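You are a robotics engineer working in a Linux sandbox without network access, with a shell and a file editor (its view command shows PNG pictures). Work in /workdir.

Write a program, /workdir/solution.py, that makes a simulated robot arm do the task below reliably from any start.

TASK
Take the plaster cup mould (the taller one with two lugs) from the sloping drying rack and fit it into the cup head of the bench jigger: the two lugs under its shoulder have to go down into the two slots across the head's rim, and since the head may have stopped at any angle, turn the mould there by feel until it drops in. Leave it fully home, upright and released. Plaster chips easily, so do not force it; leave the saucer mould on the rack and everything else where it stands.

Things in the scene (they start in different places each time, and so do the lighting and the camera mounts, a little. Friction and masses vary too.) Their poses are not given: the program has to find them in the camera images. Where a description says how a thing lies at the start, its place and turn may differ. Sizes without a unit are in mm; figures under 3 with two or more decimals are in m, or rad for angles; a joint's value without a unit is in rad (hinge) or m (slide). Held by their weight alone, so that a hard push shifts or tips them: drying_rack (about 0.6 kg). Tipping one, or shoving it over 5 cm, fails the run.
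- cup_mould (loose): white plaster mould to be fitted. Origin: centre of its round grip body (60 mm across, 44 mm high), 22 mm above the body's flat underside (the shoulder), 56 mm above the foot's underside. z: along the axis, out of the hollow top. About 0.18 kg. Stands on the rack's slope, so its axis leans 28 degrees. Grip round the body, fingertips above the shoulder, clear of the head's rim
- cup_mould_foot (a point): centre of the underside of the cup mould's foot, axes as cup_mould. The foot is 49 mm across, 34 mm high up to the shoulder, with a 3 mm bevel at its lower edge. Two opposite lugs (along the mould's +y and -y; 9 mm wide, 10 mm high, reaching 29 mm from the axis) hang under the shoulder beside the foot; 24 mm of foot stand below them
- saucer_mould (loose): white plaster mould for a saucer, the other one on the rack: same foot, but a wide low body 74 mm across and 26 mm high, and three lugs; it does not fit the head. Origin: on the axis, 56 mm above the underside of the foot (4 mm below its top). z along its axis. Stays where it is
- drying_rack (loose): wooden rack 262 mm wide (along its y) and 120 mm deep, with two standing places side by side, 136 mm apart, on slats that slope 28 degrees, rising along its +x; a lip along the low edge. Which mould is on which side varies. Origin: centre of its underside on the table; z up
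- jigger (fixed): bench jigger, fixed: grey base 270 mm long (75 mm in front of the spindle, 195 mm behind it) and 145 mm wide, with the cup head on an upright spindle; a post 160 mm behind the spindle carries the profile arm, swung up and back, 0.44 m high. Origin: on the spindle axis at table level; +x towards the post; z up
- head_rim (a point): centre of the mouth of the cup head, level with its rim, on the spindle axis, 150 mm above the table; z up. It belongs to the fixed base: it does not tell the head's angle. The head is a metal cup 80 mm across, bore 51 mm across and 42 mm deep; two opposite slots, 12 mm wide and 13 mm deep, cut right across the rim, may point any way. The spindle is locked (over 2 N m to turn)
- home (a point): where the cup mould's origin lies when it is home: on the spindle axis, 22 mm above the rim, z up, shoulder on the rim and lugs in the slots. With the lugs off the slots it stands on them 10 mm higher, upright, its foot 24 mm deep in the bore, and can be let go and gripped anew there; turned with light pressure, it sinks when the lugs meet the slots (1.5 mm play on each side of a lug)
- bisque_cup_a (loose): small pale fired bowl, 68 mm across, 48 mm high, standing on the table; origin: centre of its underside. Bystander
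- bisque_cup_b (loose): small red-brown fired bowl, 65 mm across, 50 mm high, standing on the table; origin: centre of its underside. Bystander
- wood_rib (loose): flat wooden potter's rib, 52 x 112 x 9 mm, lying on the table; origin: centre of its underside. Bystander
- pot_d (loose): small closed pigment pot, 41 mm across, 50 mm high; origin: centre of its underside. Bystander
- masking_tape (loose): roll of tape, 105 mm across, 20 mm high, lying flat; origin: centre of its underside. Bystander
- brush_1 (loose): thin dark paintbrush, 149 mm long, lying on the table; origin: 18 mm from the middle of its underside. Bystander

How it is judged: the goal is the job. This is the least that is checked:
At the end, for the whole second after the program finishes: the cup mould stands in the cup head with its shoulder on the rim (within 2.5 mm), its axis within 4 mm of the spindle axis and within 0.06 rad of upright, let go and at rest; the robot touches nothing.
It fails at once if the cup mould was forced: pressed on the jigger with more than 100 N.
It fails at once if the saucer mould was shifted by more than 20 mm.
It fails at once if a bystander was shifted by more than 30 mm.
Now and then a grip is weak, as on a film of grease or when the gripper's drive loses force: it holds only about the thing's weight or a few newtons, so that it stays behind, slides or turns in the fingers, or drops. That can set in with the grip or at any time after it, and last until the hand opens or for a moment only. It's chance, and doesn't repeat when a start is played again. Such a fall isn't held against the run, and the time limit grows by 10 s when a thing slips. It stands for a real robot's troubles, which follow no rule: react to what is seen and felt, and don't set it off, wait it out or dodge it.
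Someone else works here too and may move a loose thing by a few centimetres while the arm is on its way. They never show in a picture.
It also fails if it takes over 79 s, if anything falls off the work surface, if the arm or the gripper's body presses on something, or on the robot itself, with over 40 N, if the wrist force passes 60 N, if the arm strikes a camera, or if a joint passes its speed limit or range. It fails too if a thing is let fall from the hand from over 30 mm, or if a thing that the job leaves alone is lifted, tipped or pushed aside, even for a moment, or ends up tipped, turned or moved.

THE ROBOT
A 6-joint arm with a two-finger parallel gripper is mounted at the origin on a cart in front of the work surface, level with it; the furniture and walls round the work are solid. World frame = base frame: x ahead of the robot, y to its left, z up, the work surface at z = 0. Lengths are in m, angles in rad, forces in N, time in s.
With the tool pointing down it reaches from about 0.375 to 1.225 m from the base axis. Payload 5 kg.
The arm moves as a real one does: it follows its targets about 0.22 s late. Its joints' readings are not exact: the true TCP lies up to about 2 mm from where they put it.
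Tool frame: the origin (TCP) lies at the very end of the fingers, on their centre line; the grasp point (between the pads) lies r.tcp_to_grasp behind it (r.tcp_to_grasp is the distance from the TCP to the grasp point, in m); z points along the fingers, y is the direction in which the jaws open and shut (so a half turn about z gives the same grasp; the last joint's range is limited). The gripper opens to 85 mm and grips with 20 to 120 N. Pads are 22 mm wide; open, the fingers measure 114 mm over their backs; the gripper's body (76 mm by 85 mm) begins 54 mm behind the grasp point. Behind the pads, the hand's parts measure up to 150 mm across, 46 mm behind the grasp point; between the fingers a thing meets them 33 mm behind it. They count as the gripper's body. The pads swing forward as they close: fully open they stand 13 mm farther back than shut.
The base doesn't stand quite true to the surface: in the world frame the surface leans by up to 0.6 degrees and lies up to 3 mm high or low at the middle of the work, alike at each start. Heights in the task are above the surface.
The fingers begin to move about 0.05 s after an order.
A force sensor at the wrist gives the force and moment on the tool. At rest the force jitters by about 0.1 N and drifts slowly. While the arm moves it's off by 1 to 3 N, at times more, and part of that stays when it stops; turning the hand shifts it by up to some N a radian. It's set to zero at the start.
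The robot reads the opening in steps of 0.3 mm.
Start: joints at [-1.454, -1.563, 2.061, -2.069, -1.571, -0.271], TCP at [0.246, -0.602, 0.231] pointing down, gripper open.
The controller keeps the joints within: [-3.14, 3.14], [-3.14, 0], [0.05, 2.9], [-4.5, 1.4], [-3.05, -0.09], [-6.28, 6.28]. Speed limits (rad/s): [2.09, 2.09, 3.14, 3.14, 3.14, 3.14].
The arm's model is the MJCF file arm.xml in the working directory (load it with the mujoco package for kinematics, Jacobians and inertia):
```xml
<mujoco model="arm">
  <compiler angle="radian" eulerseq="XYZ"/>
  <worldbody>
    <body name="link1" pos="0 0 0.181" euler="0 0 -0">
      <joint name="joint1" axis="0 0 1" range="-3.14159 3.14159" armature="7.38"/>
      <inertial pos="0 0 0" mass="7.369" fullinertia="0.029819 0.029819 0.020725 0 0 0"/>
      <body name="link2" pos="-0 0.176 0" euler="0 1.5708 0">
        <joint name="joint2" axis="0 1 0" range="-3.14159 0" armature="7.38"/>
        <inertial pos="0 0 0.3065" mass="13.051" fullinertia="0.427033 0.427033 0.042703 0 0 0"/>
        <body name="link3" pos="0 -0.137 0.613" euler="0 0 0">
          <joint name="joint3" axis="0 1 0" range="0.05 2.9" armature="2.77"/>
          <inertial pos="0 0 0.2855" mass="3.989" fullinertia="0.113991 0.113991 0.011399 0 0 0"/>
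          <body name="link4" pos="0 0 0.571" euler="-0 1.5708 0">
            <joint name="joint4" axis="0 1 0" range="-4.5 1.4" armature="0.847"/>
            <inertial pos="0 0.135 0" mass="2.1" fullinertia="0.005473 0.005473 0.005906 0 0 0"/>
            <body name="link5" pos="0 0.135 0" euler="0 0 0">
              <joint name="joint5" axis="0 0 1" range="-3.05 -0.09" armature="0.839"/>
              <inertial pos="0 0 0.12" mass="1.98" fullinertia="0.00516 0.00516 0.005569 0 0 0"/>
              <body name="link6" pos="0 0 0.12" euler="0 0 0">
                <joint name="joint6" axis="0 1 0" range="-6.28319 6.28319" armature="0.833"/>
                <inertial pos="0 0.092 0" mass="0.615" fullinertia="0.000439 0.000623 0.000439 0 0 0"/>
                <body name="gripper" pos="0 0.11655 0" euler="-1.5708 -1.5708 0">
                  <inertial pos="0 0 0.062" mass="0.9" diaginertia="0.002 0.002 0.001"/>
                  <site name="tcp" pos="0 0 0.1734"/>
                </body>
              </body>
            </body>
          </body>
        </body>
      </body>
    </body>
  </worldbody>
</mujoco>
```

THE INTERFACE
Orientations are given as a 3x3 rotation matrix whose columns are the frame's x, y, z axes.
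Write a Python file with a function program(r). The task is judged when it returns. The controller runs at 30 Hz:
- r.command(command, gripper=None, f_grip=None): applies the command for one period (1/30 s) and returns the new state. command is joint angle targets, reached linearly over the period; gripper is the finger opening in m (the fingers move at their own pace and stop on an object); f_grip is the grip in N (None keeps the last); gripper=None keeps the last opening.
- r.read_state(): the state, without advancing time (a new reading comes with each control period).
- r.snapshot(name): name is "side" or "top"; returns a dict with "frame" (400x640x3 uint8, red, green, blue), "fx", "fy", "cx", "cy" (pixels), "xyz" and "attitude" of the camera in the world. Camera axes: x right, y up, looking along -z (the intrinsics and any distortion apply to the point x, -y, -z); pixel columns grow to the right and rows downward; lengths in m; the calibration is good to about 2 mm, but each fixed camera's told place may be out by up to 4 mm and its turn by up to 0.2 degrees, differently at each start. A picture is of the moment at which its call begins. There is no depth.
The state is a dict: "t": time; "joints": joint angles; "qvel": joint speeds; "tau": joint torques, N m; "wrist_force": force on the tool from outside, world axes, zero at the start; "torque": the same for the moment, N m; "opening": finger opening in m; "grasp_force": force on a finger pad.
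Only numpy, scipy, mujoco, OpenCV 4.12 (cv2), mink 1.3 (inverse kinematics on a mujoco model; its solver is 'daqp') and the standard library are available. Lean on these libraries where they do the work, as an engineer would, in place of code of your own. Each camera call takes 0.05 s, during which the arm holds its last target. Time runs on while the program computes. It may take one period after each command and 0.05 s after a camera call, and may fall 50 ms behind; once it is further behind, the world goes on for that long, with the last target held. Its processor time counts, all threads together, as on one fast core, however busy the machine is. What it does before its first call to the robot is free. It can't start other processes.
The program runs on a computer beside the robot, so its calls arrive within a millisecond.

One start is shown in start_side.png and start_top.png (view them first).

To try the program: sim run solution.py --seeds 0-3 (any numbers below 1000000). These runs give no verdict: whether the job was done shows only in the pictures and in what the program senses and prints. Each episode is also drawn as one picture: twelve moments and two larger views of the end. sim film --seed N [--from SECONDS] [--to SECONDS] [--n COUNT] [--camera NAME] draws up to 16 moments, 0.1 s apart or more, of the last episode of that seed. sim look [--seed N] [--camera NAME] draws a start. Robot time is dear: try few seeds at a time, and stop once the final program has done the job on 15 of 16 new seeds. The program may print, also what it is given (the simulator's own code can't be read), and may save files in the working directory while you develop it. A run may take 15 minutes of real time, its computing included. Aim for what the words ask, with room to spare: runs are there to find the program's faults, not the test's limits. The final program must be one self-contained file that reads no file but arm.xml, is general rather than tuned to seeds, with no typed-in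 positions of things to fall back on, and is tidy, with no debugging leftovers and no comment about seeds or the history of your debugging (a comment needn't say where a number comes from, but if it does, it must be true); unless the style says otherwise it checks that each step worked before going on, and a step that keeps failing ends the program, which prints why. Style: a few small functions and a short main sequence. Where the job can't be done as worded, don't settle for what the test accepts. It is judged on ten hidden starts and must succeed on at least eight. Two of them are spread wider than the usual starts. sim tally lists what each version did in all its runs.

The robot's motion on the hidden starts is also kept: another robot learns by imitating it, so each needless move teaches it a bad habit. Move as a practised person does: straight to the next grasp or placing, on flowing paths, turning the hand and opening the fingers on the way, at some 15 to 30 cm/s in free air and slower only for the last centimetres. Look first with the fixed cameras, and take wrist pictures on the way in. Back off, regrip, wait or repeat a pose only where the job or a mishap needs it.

View /workdir/start_side.png

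View /workdir/start_top.png

```bash
cd /workdir; ls -la; cat arm.xml; sim --help; nproc; python -V
```

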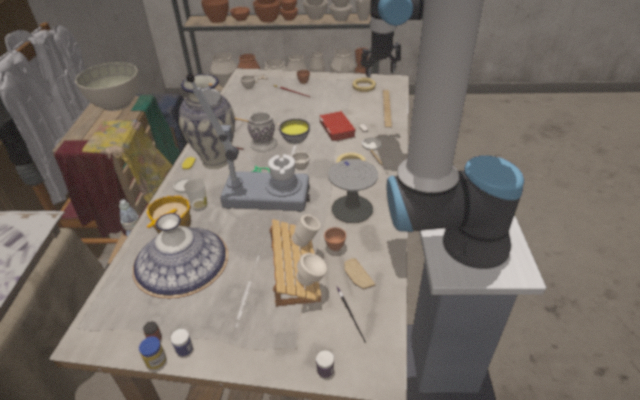

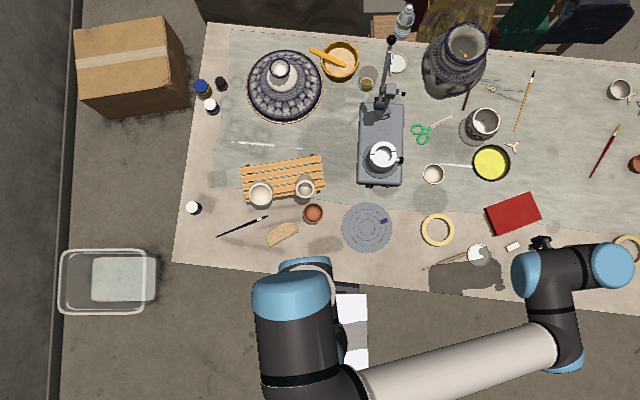

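```text
total 752
drwxr-xr-x  3 agent agent   4096 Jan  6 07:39 .
drwxr-xr-x 23 root  root    4096 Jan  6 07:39 ..
-rw-r--r--  1 agent agent   1916 Jan  1  1970 arm.xml
drwxr-xr-x  2 agent agent   4096 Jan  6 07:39 pics
-rw-r--r--  1 agent agent 373801 Jan  1  1970 start_side.png
-rw-r--r--  1 agent agent 374761 Jan  1  1970 start_top.png
<mujoco model="arm">
  <compiler angle="radian" eulerseq="XYZ"/>
  <worldbody>
    <body name="link1" pos="0 0 0.181" euler="0 0 -0">
      <joint name="joint1" axis="0 0 1" range="-3.14159 3.14159" armature="7.38"/>
      <inertial pos="0 0 0" mass="7.369" fullinertia="0.029819 0.029819 0.020725 0 0 0"/>
      <body name="link2" pos="-0 0.176 0" euler="0 1.5708 0">
        <joint name="joint2" axis="0 1 0" range="-3.14159 0" armature="7.38"/>
        <inertial pos="0 0 0.3065" mass="13.051" fullinertia="0.427033 0.427033 0.042703 0 0 0"/>
        <body name="link3" pos="0 -0.137 0.613" euler="0 0 0">
          <joint name="joint3" axis="0 1 0" range="0.05 2.9" armature="2.77"/>
          <inertial pos="0 0 0.2855" mass="3.989" fullinertia="0.113991 0.113991 0.011399 0 0 0"/>
          <body name="link4" pos="0 0 0.571" euler="-0 1.5708 0">
            <joint name="joint4" axis="0 1 0" range="-4.5 1.4" armature="0.847"/>
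            <inertial pos="0 0.135 0" mass="2.1" fullinertia="0.005473 0.005473 0.005906 0 0 0"/>
            <body name="link5" pos="0 0.135 0" euler="0 0 0">
              <joint name="joint5" axis="0 0 1" range="-3.05 -0.09" armature="0.839"/>
              <inertial pos="0 0 0.12" mass="1.98" fullinertia="0.00516 0.00516 0.005569 0 0 0"/>
              <body name="link6" pos="0 0 0.12" euler="0 0 0">
                <joint name="joint6" axis="0 1 0" range="-6.28319 6.28319" armature="0.833"/>
                <inertial pos="0 0.092 0" mass="0.615" fullinertia="0.000439 0.000623 0.000439 0 0 0"/>
                <body name="gripper" pos="0 0.11655 0" euler="-1.5708 -1.5708 0">
                  <inertial pos="0 0 0.062" mass="0.9" diaginertia="0.002 0.002 0.001"/>
                  <site name="tcp" pos="0 0 0.1734"/>
                </body>
              </body>
            </body>
          </body>
        </body>
      </body>
    </body>
  </worldbody>
</mujoco>usage: sim [-h] {run,look,film,tally} ...

positional arguments:
  {run,look,film,tally}

options:
  -h, --help            show this help message and exit
4
Python 3.13.15
```

```bash
cd /workdir; sim run --help; sim look --help; sim film --help; sim tally; ls pics; for s in 1 2 3; do sim look --seed $s; done; ls pics
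```

```text
usage: sim run [-h] [--seeds SEEDS] [--film] program

positional arguments:
  program

options:
  -h, --help     show this help message and exit
  --seeds SEEDS
  --film
usage: sim look [-h] [--seed SEED] [--camera CAMERA]

options:
  -h, --help       show this help message and exit
  --seed SEED
  --camera CAMERA
usage: sim film [-h] [--seed SEED] [--from START] [--to STOP] [--n N]
                [--camera CAMERA]

options:
  -h, --help       show this help message and exit
  --seed SEED
  --from START
  --to STOP
  --n N
  --camera CAMERA
no runs yet
picture: /workdir/pics/look_1.png
picture: /workdir/pics/look_2.png
picture: /workdir/pics/look_3.png
look_1.png
look_2.png
look_3.png
```

View /workdir/pics/look_1.png

View /workdir/pics/look_2.png

View /workdir/pics/look_3.png

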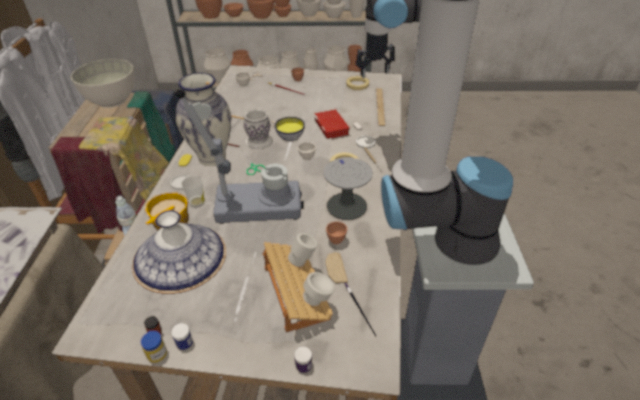

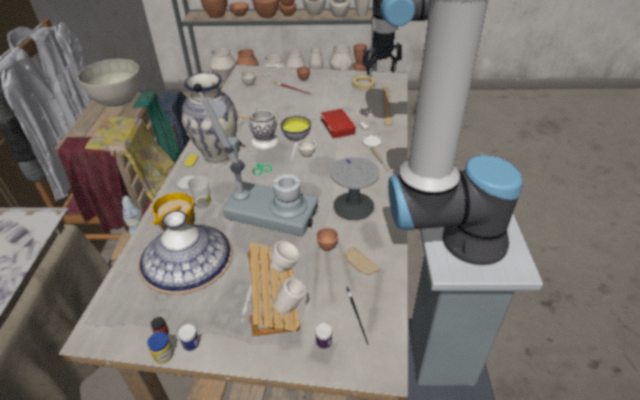

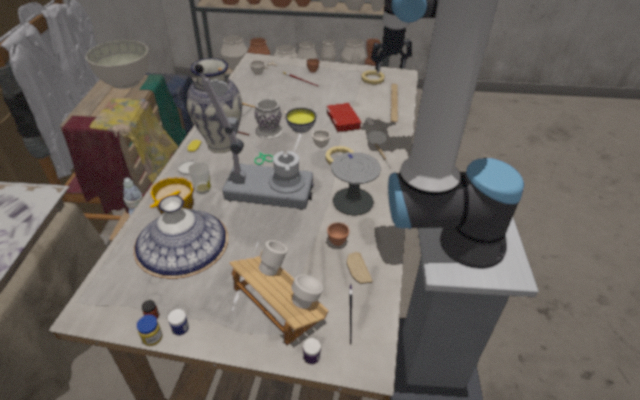

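```bash
cd /workdir; mkdir -p data; cat > grab.py <<'E'
import pickle, time, os, numpy as np
def program(r):
    d={}
    for k in range(2):
        for n in ("top","side"):
            d[n+str(k)]=r.snapshot(n)
    d['state']=r.read_state()
    i=len(os.listdir('/workdir/data'))
    pickle.dump(d,open(f'/workdir/data/s{time.time_ns()}.pkl','wb'))
    for n in ("top0","side0"):
        print({k:(np.round(v,4).tolist() if not isinstance(v,(str,dict)) else v) for k,v in d[n].items() if k!='frame'})
    print(r.tcp_to_grasp, d['state'], [a for a in dir(r) if not a.startswith('_')])
E
time sim run grab.py --seeds 0-1; ls data pics
```

```text
seed 0: ran (1.5 s)
  peaks (forces smoothed over 0.04 s; joint_speed as a share of its limit): {'wrist_N': 0.02, 'joint_speed': 0.0}
  printed:
    {'fx': 453.4805, 'fy': 453.4805, 'cx': 318.8369, 'cy': 197.3709, 'xyz': [0.2912, 0.0039, 1.4656], 'attitude': [[0.0041, 0.9928, -0.1197], [-1.0, 0.0049, 0.0068], [0.0074, 0.1197, 0.9928]]}
    {'fx': 466.6995, 'fy': 466.6995, 'cx': 321.821, 'cy': 203.9281, 'xyz': [0.407, 0.9746, 0.9887], 'attitude': [[-0.9998, 0.0072, -0.0206], [-0.0203, -0.6494, 0.7602], [-0.008, 0.7604, 0.6494]]}
    0.0187 {'t': 0.2, 'joints': array([-1.45399064, -1.56330036,  2.06119923, -2.06879907, -1.57079472,
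           -0.27099971]), 'qvel': array([ 0.00023384,  0.00012888, -0.0004089 ,  0.00049441, -0.00133921,
            0.00126934]), 'tau': array([ 3.25422087e-01, -4.26071364e+01, -4.13179438e+01, -4.09585838e+00,
            9.68502407e-03, -3.97528485e-02]), 'wrist_force': array([-0.17307217, -0.04838999, -0.18316104]), 'torque': array([-0.00517277, -0.00151437,  0.01214186]), 'grasp_force': 0.0, 'opening': 0.085544} ['MotionError', 'command', 'read_state', 'snapshot', 'tcp_to_grasp']
seed 1: ran (1.5 s)
  peaks (forces smoothed over 0.04 s; joint_speed as a share of its limit): {'wrist_N': 0.02, 'joint_speed': 0.0}
  printed:
    {'fx': 453.4805, 'fy': 453.4805, 'cx': 318.8369, 'cy': 197.3709, 'xyz': [0.2935, -0.0076, 1.4627], 'attitude': [[-0.0193, 0.9952, -0.0957], [-0.9998, -0.0181, 0.0129], [0.0111, 0.0959, 0.9953]]}
    {'fx': 466.6995, 'fy': 466.6995, 'cx': 321.821, 'cy': 203.9281, 'xyz': [0.4246, 0.98, 1.0116], 'attitude': [[-1.0, -0.0002, -0.0055], [-0.0041, -0.6598, 0.7515], [-0.0038, 0.7515, 0.6597]]}
    0.0187 {'t': 0.2, 'joints': array([-1.45400166, -1.56329189,  2.06120495, -2.06879959, -1.5708069 ,
           -0.27100032]), 'qvel': array([-1.96830018e-04,  9.76840064e-05, -1.08039115e-04, -2.19602278e-04,
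           -1.14038509e-03,  6.53677600e-04]), 'tau': array([ 3.42015604e-01, -4.26765173e+01, -4.13179434e+01, -4.11377801e+00,
            1.56369933e-03, -4.48372484e-02]), 'wrist_force': array([-0.05446947, -0.06801141, -0.12193257]), 'torque': array([ 0.00087317, -0.00310787,  0.00178061]), 'grasp_force': 0.0, 'opening': 0.085544} ['MotionError', 'command', 'read_state', 'snapshot', 'tcp_to_grasp']
2 run
data:
s1799221209065658385.pkl
s1799221209659987959.pkl

pics:
look_1.png
look_2.png
look_3.png

real	0m3.693s
user	0m0.016s
sys	0m0.004s
```

```bash
cd /workdir; sed -i '/print/d; /for n in ("top0"/d' grab.py; sim run grab.py --seeds 2-23 >/dev/null; cd data; i=0; for f in $(ls s1*.pkl|sort); do mv $f seed$i.pkl; i=$((i+1)); done; ls; cd ..; cat > mont.py <<'E'
import pickle,cv2,numpy as np
for cam,(x0,x1,y0,y1) in dict(top=(200,440,70,270),side=(180,420,140,350)).items():
  for g in range(2):
    T=[]
    for s in range(g*12,g*12+12):
        d=pickle.load(open(f'data/seed{s}.pkl','rb'))
        im=cv2.resize(d[cam+'0']['frame'][y0:y1,x0:x1,::-1],None,fx=2,fy=2,interpolation=cv2.INTER_CUBIC)
        cv2.putText(im,str(s),(5,20),0,.7,(0,0,255),2);T.append(im)
    cv2.imwrite(f'pics/m_{cam}{g}.png',np.vstack([np.hstack(T[i:i+4]) for i in (0,4,8)]))
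E
python mont.py
```

View /workdir/pics/m_top0.png

View /workdir/pics/m_top1.png

View /workdir/pics/m_side0.png

```text
seed0.pkl
seed1.pkl
seed10.pkl
seed11.pkl
seed12.pkl
seed13.pkl
seed14.pkl
seed15.pkl
seed16.pkl
seed17.pkl
seed18.pkl
seed19.pkl
seed2.pkl
seed20.pkl
seed21.pkl
seed22.pkl
seed23.pkl
seed3.pkl
seed4.pkl
seed5.pkl
seed6.pkl
seed7.pkl
seed8.pkl
seed9.pkl
```

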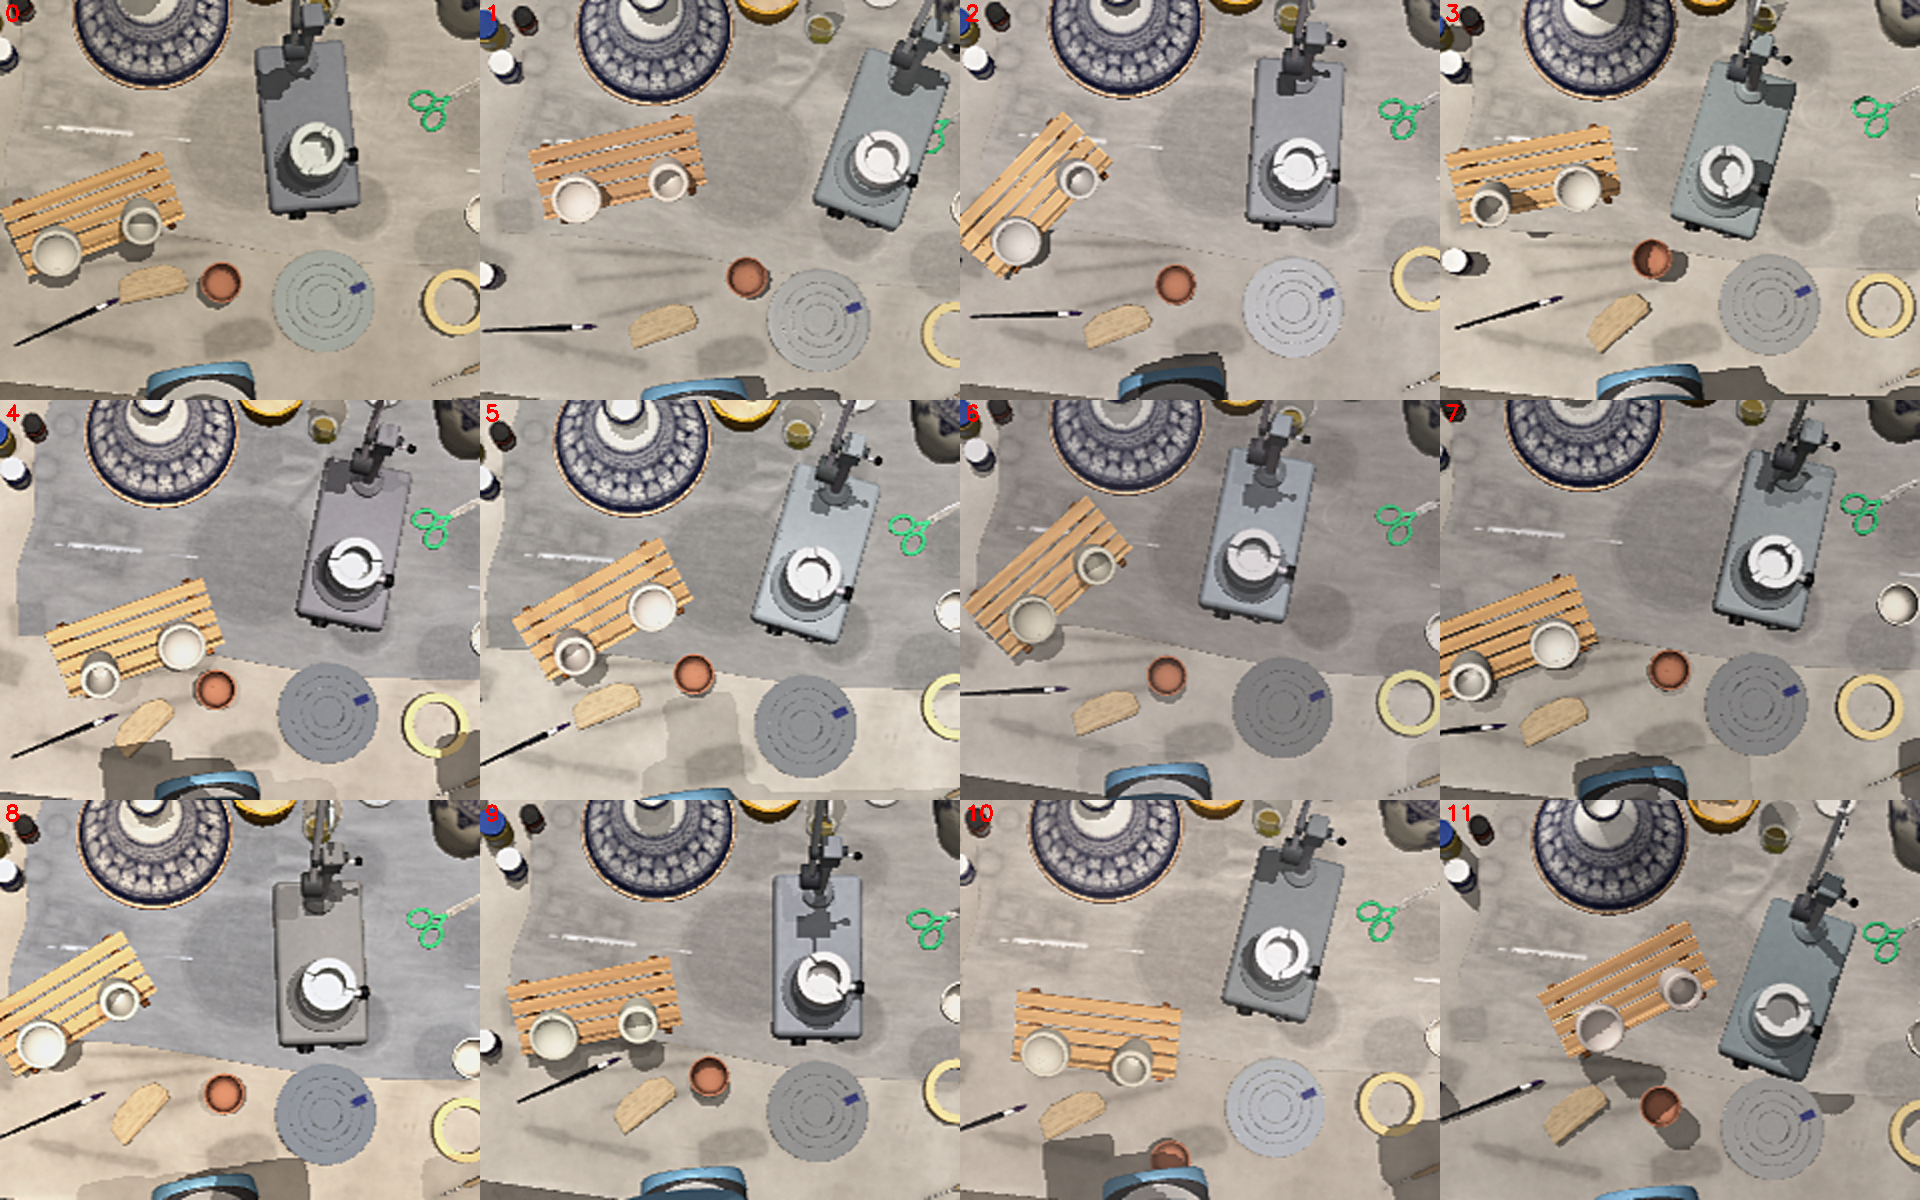

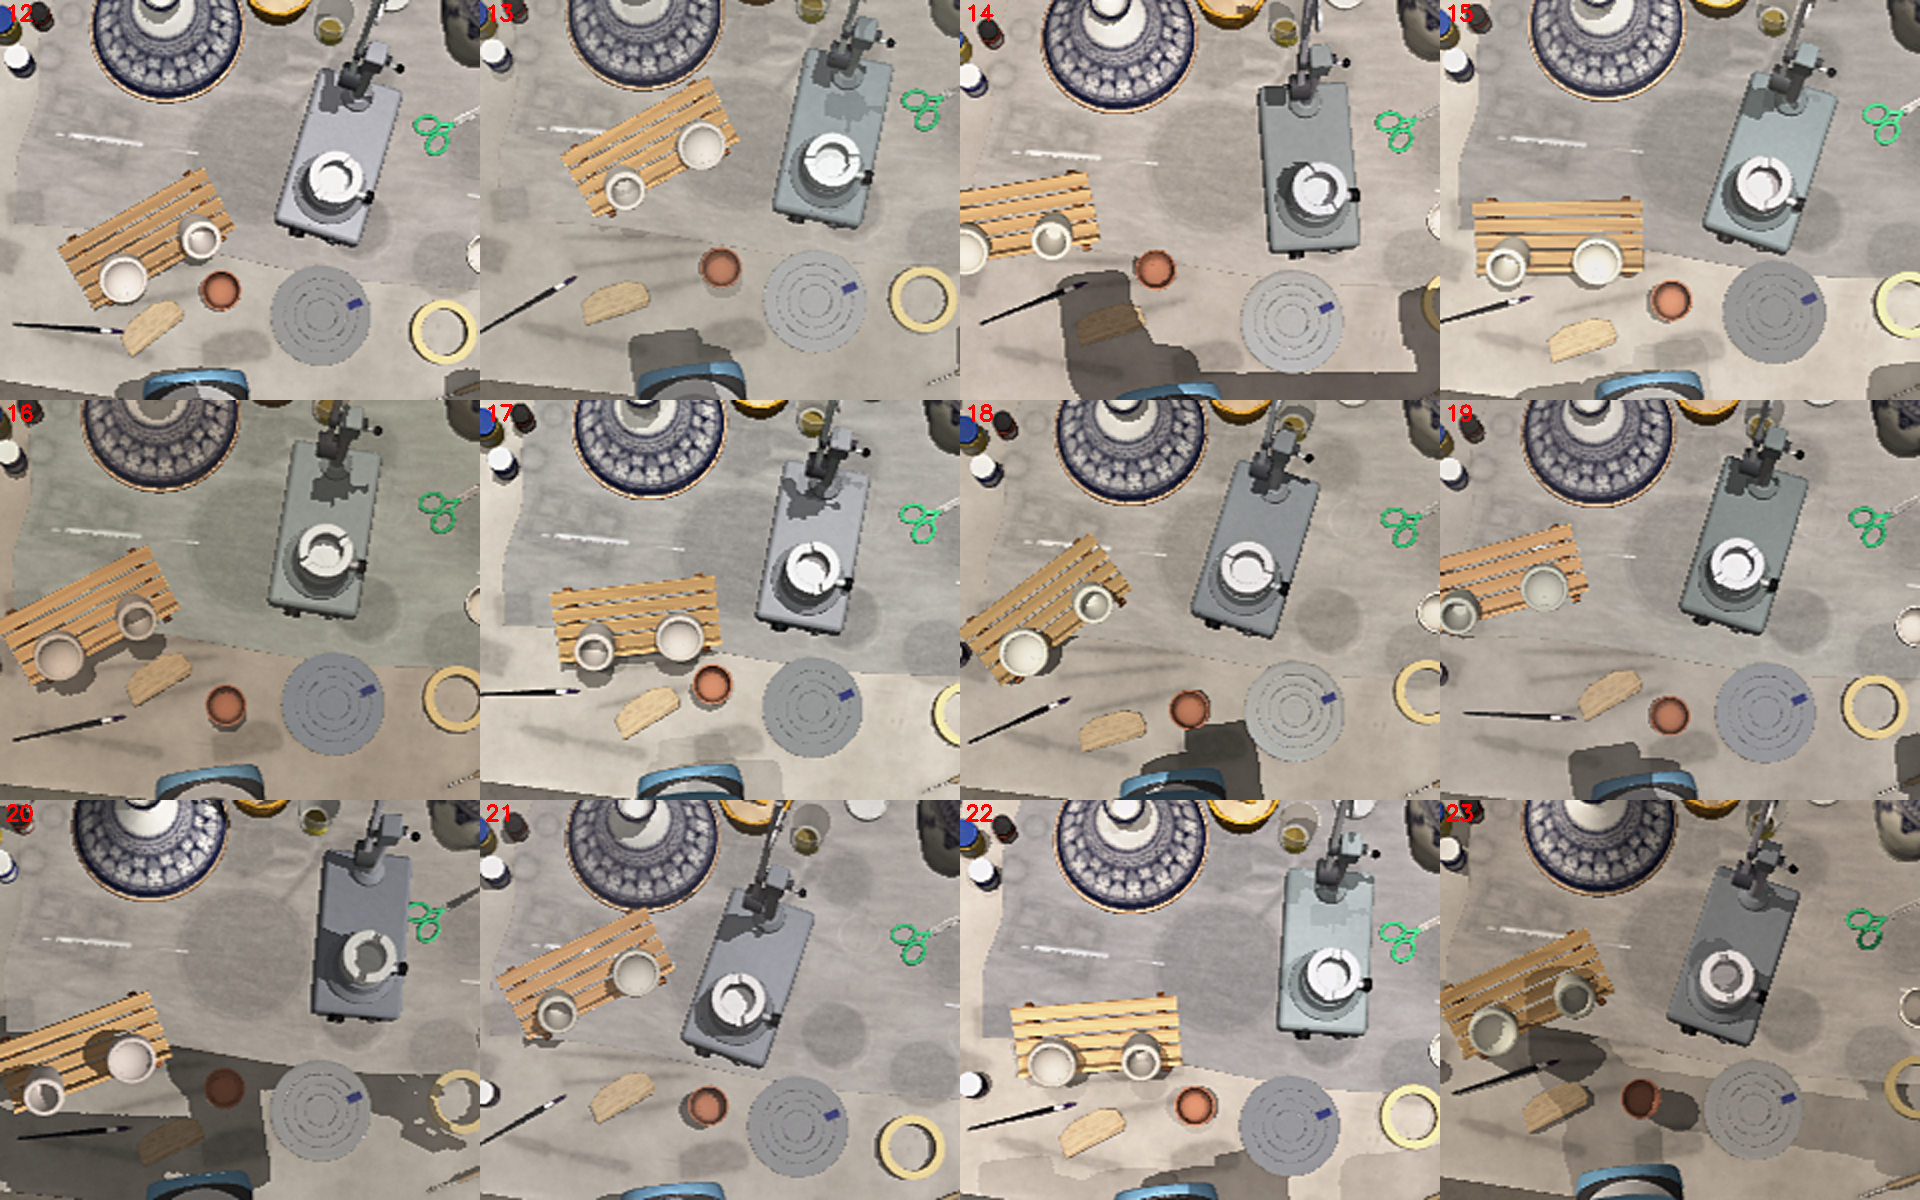

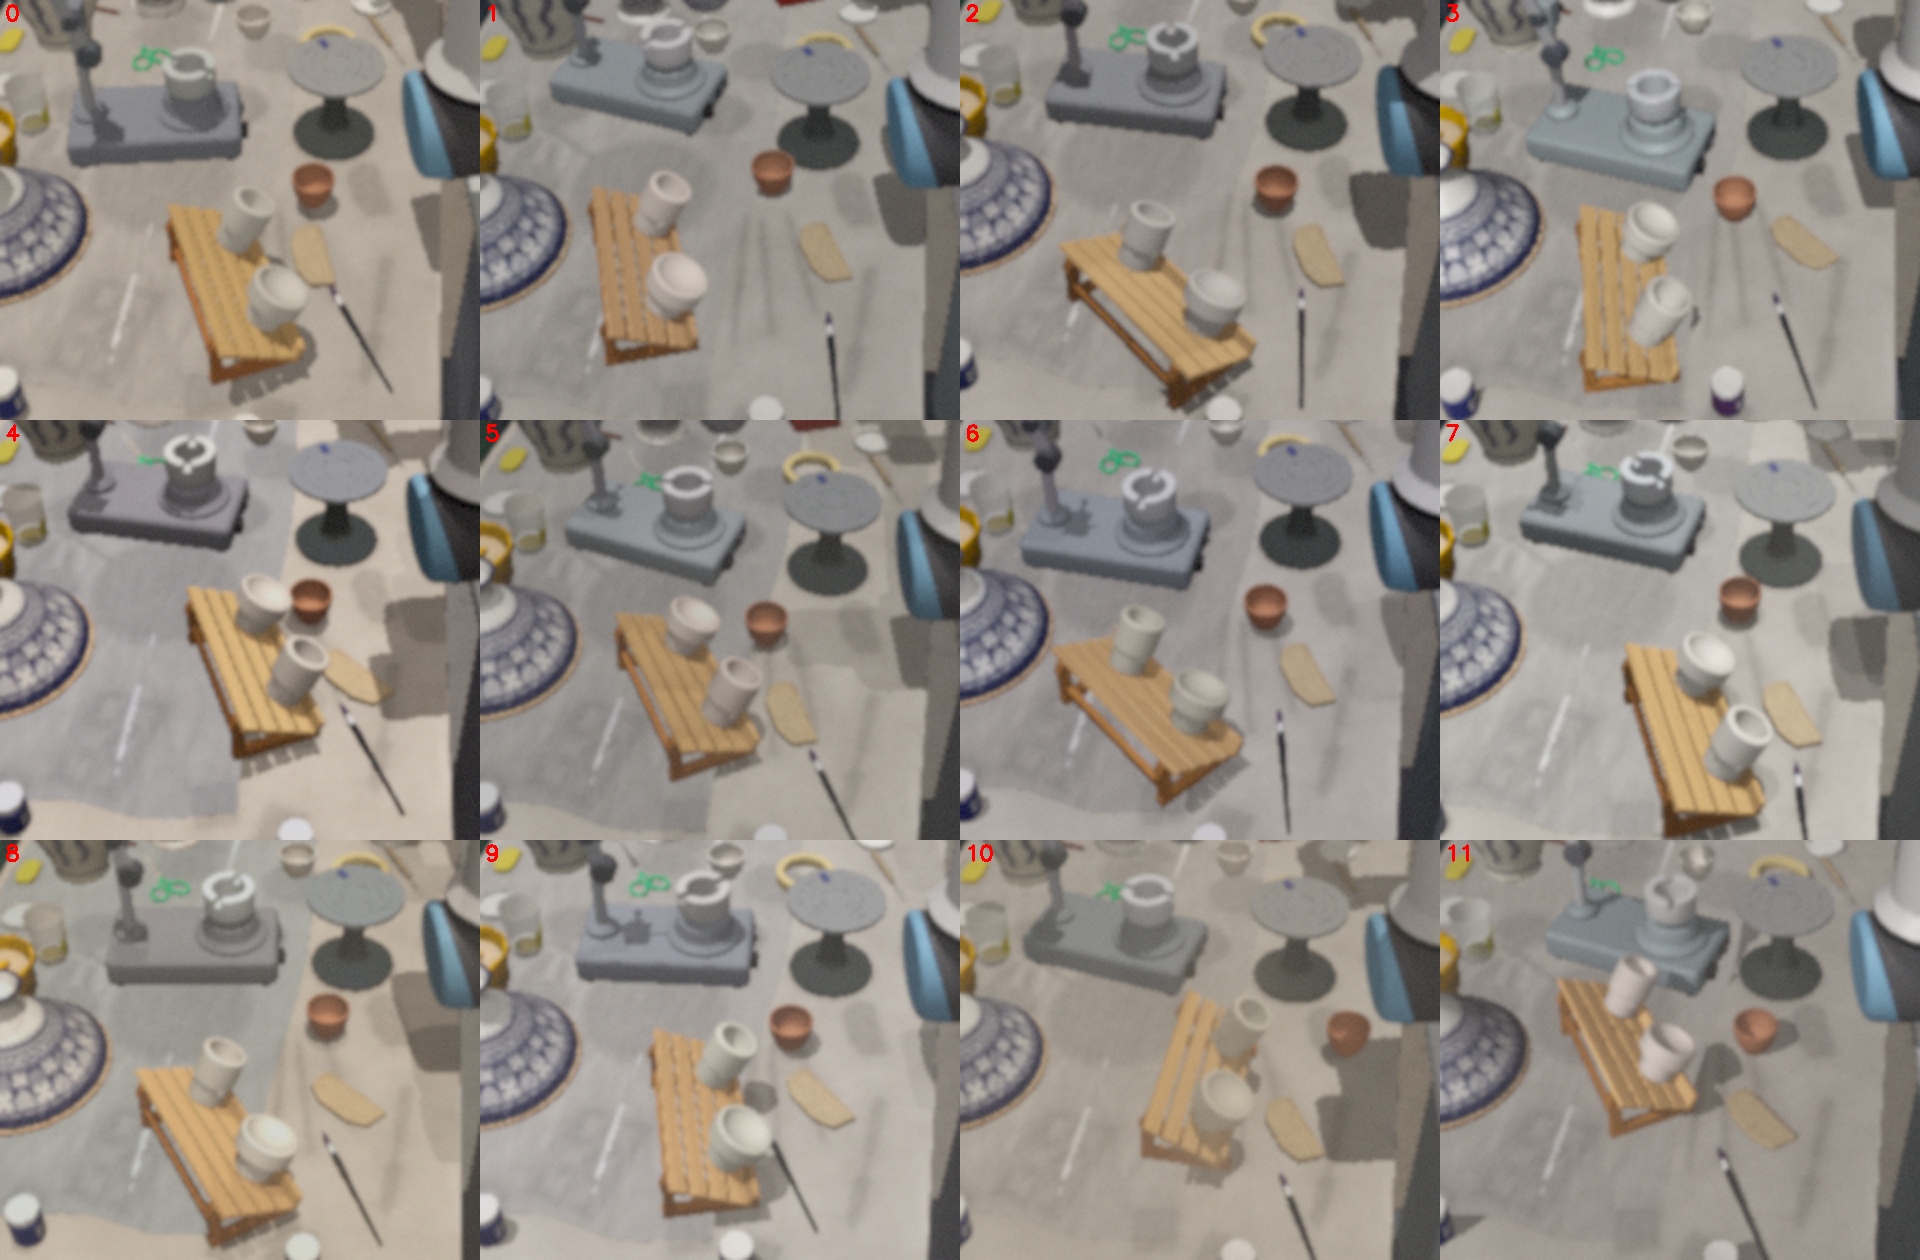

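```bash
cd /workdir; cat > z.py <<'E'
import pickle,cv2,numpy as np
def crop(s,cam,x0,y0,w,h,k):
    d=pickle.load(open(f'data/seed{s}.pkl','rb'))
    return cv2.resize(d[cam+'0']['frame'][y0:y0+h,x0:x0+w,::-1],None,fx=k,fy=k,interpolation=cv2.INTER_NEAREST if cam=='top' else cv2.INTER_CUBIC)
a=np.hstack([crop(9,'top',205,135,110,80,8),crop(9,'top',320,115,110,80,8)])
b=np.hstack([crop(9,'side',245,220,110,110,8),crop(2,'side',225,230,110,110,8)])
cv2.imwrite('pics/z.png',np.vstack([a,b]))
d=pickle.load(open(f'data/seed9.pkl','rb'))
for c in('top','side'):
    print(np.std(d[c+'0']['frame'].astype(float)-d[c+'1']['frame'])/1.414, d[c+'0'].keys())
E
python z.py
```

View /workdir/pics/z.png

```text
0.6278884705142287 dict_keys(['frame', 'fx', 'fy', 'cx', 'cy', 'xyz', 'attitude'])
1.6290712944413588 dict_keys(['frame', 'fx', 'fy', 'cx', 'cy', 'xyz', 'attitude'])
```

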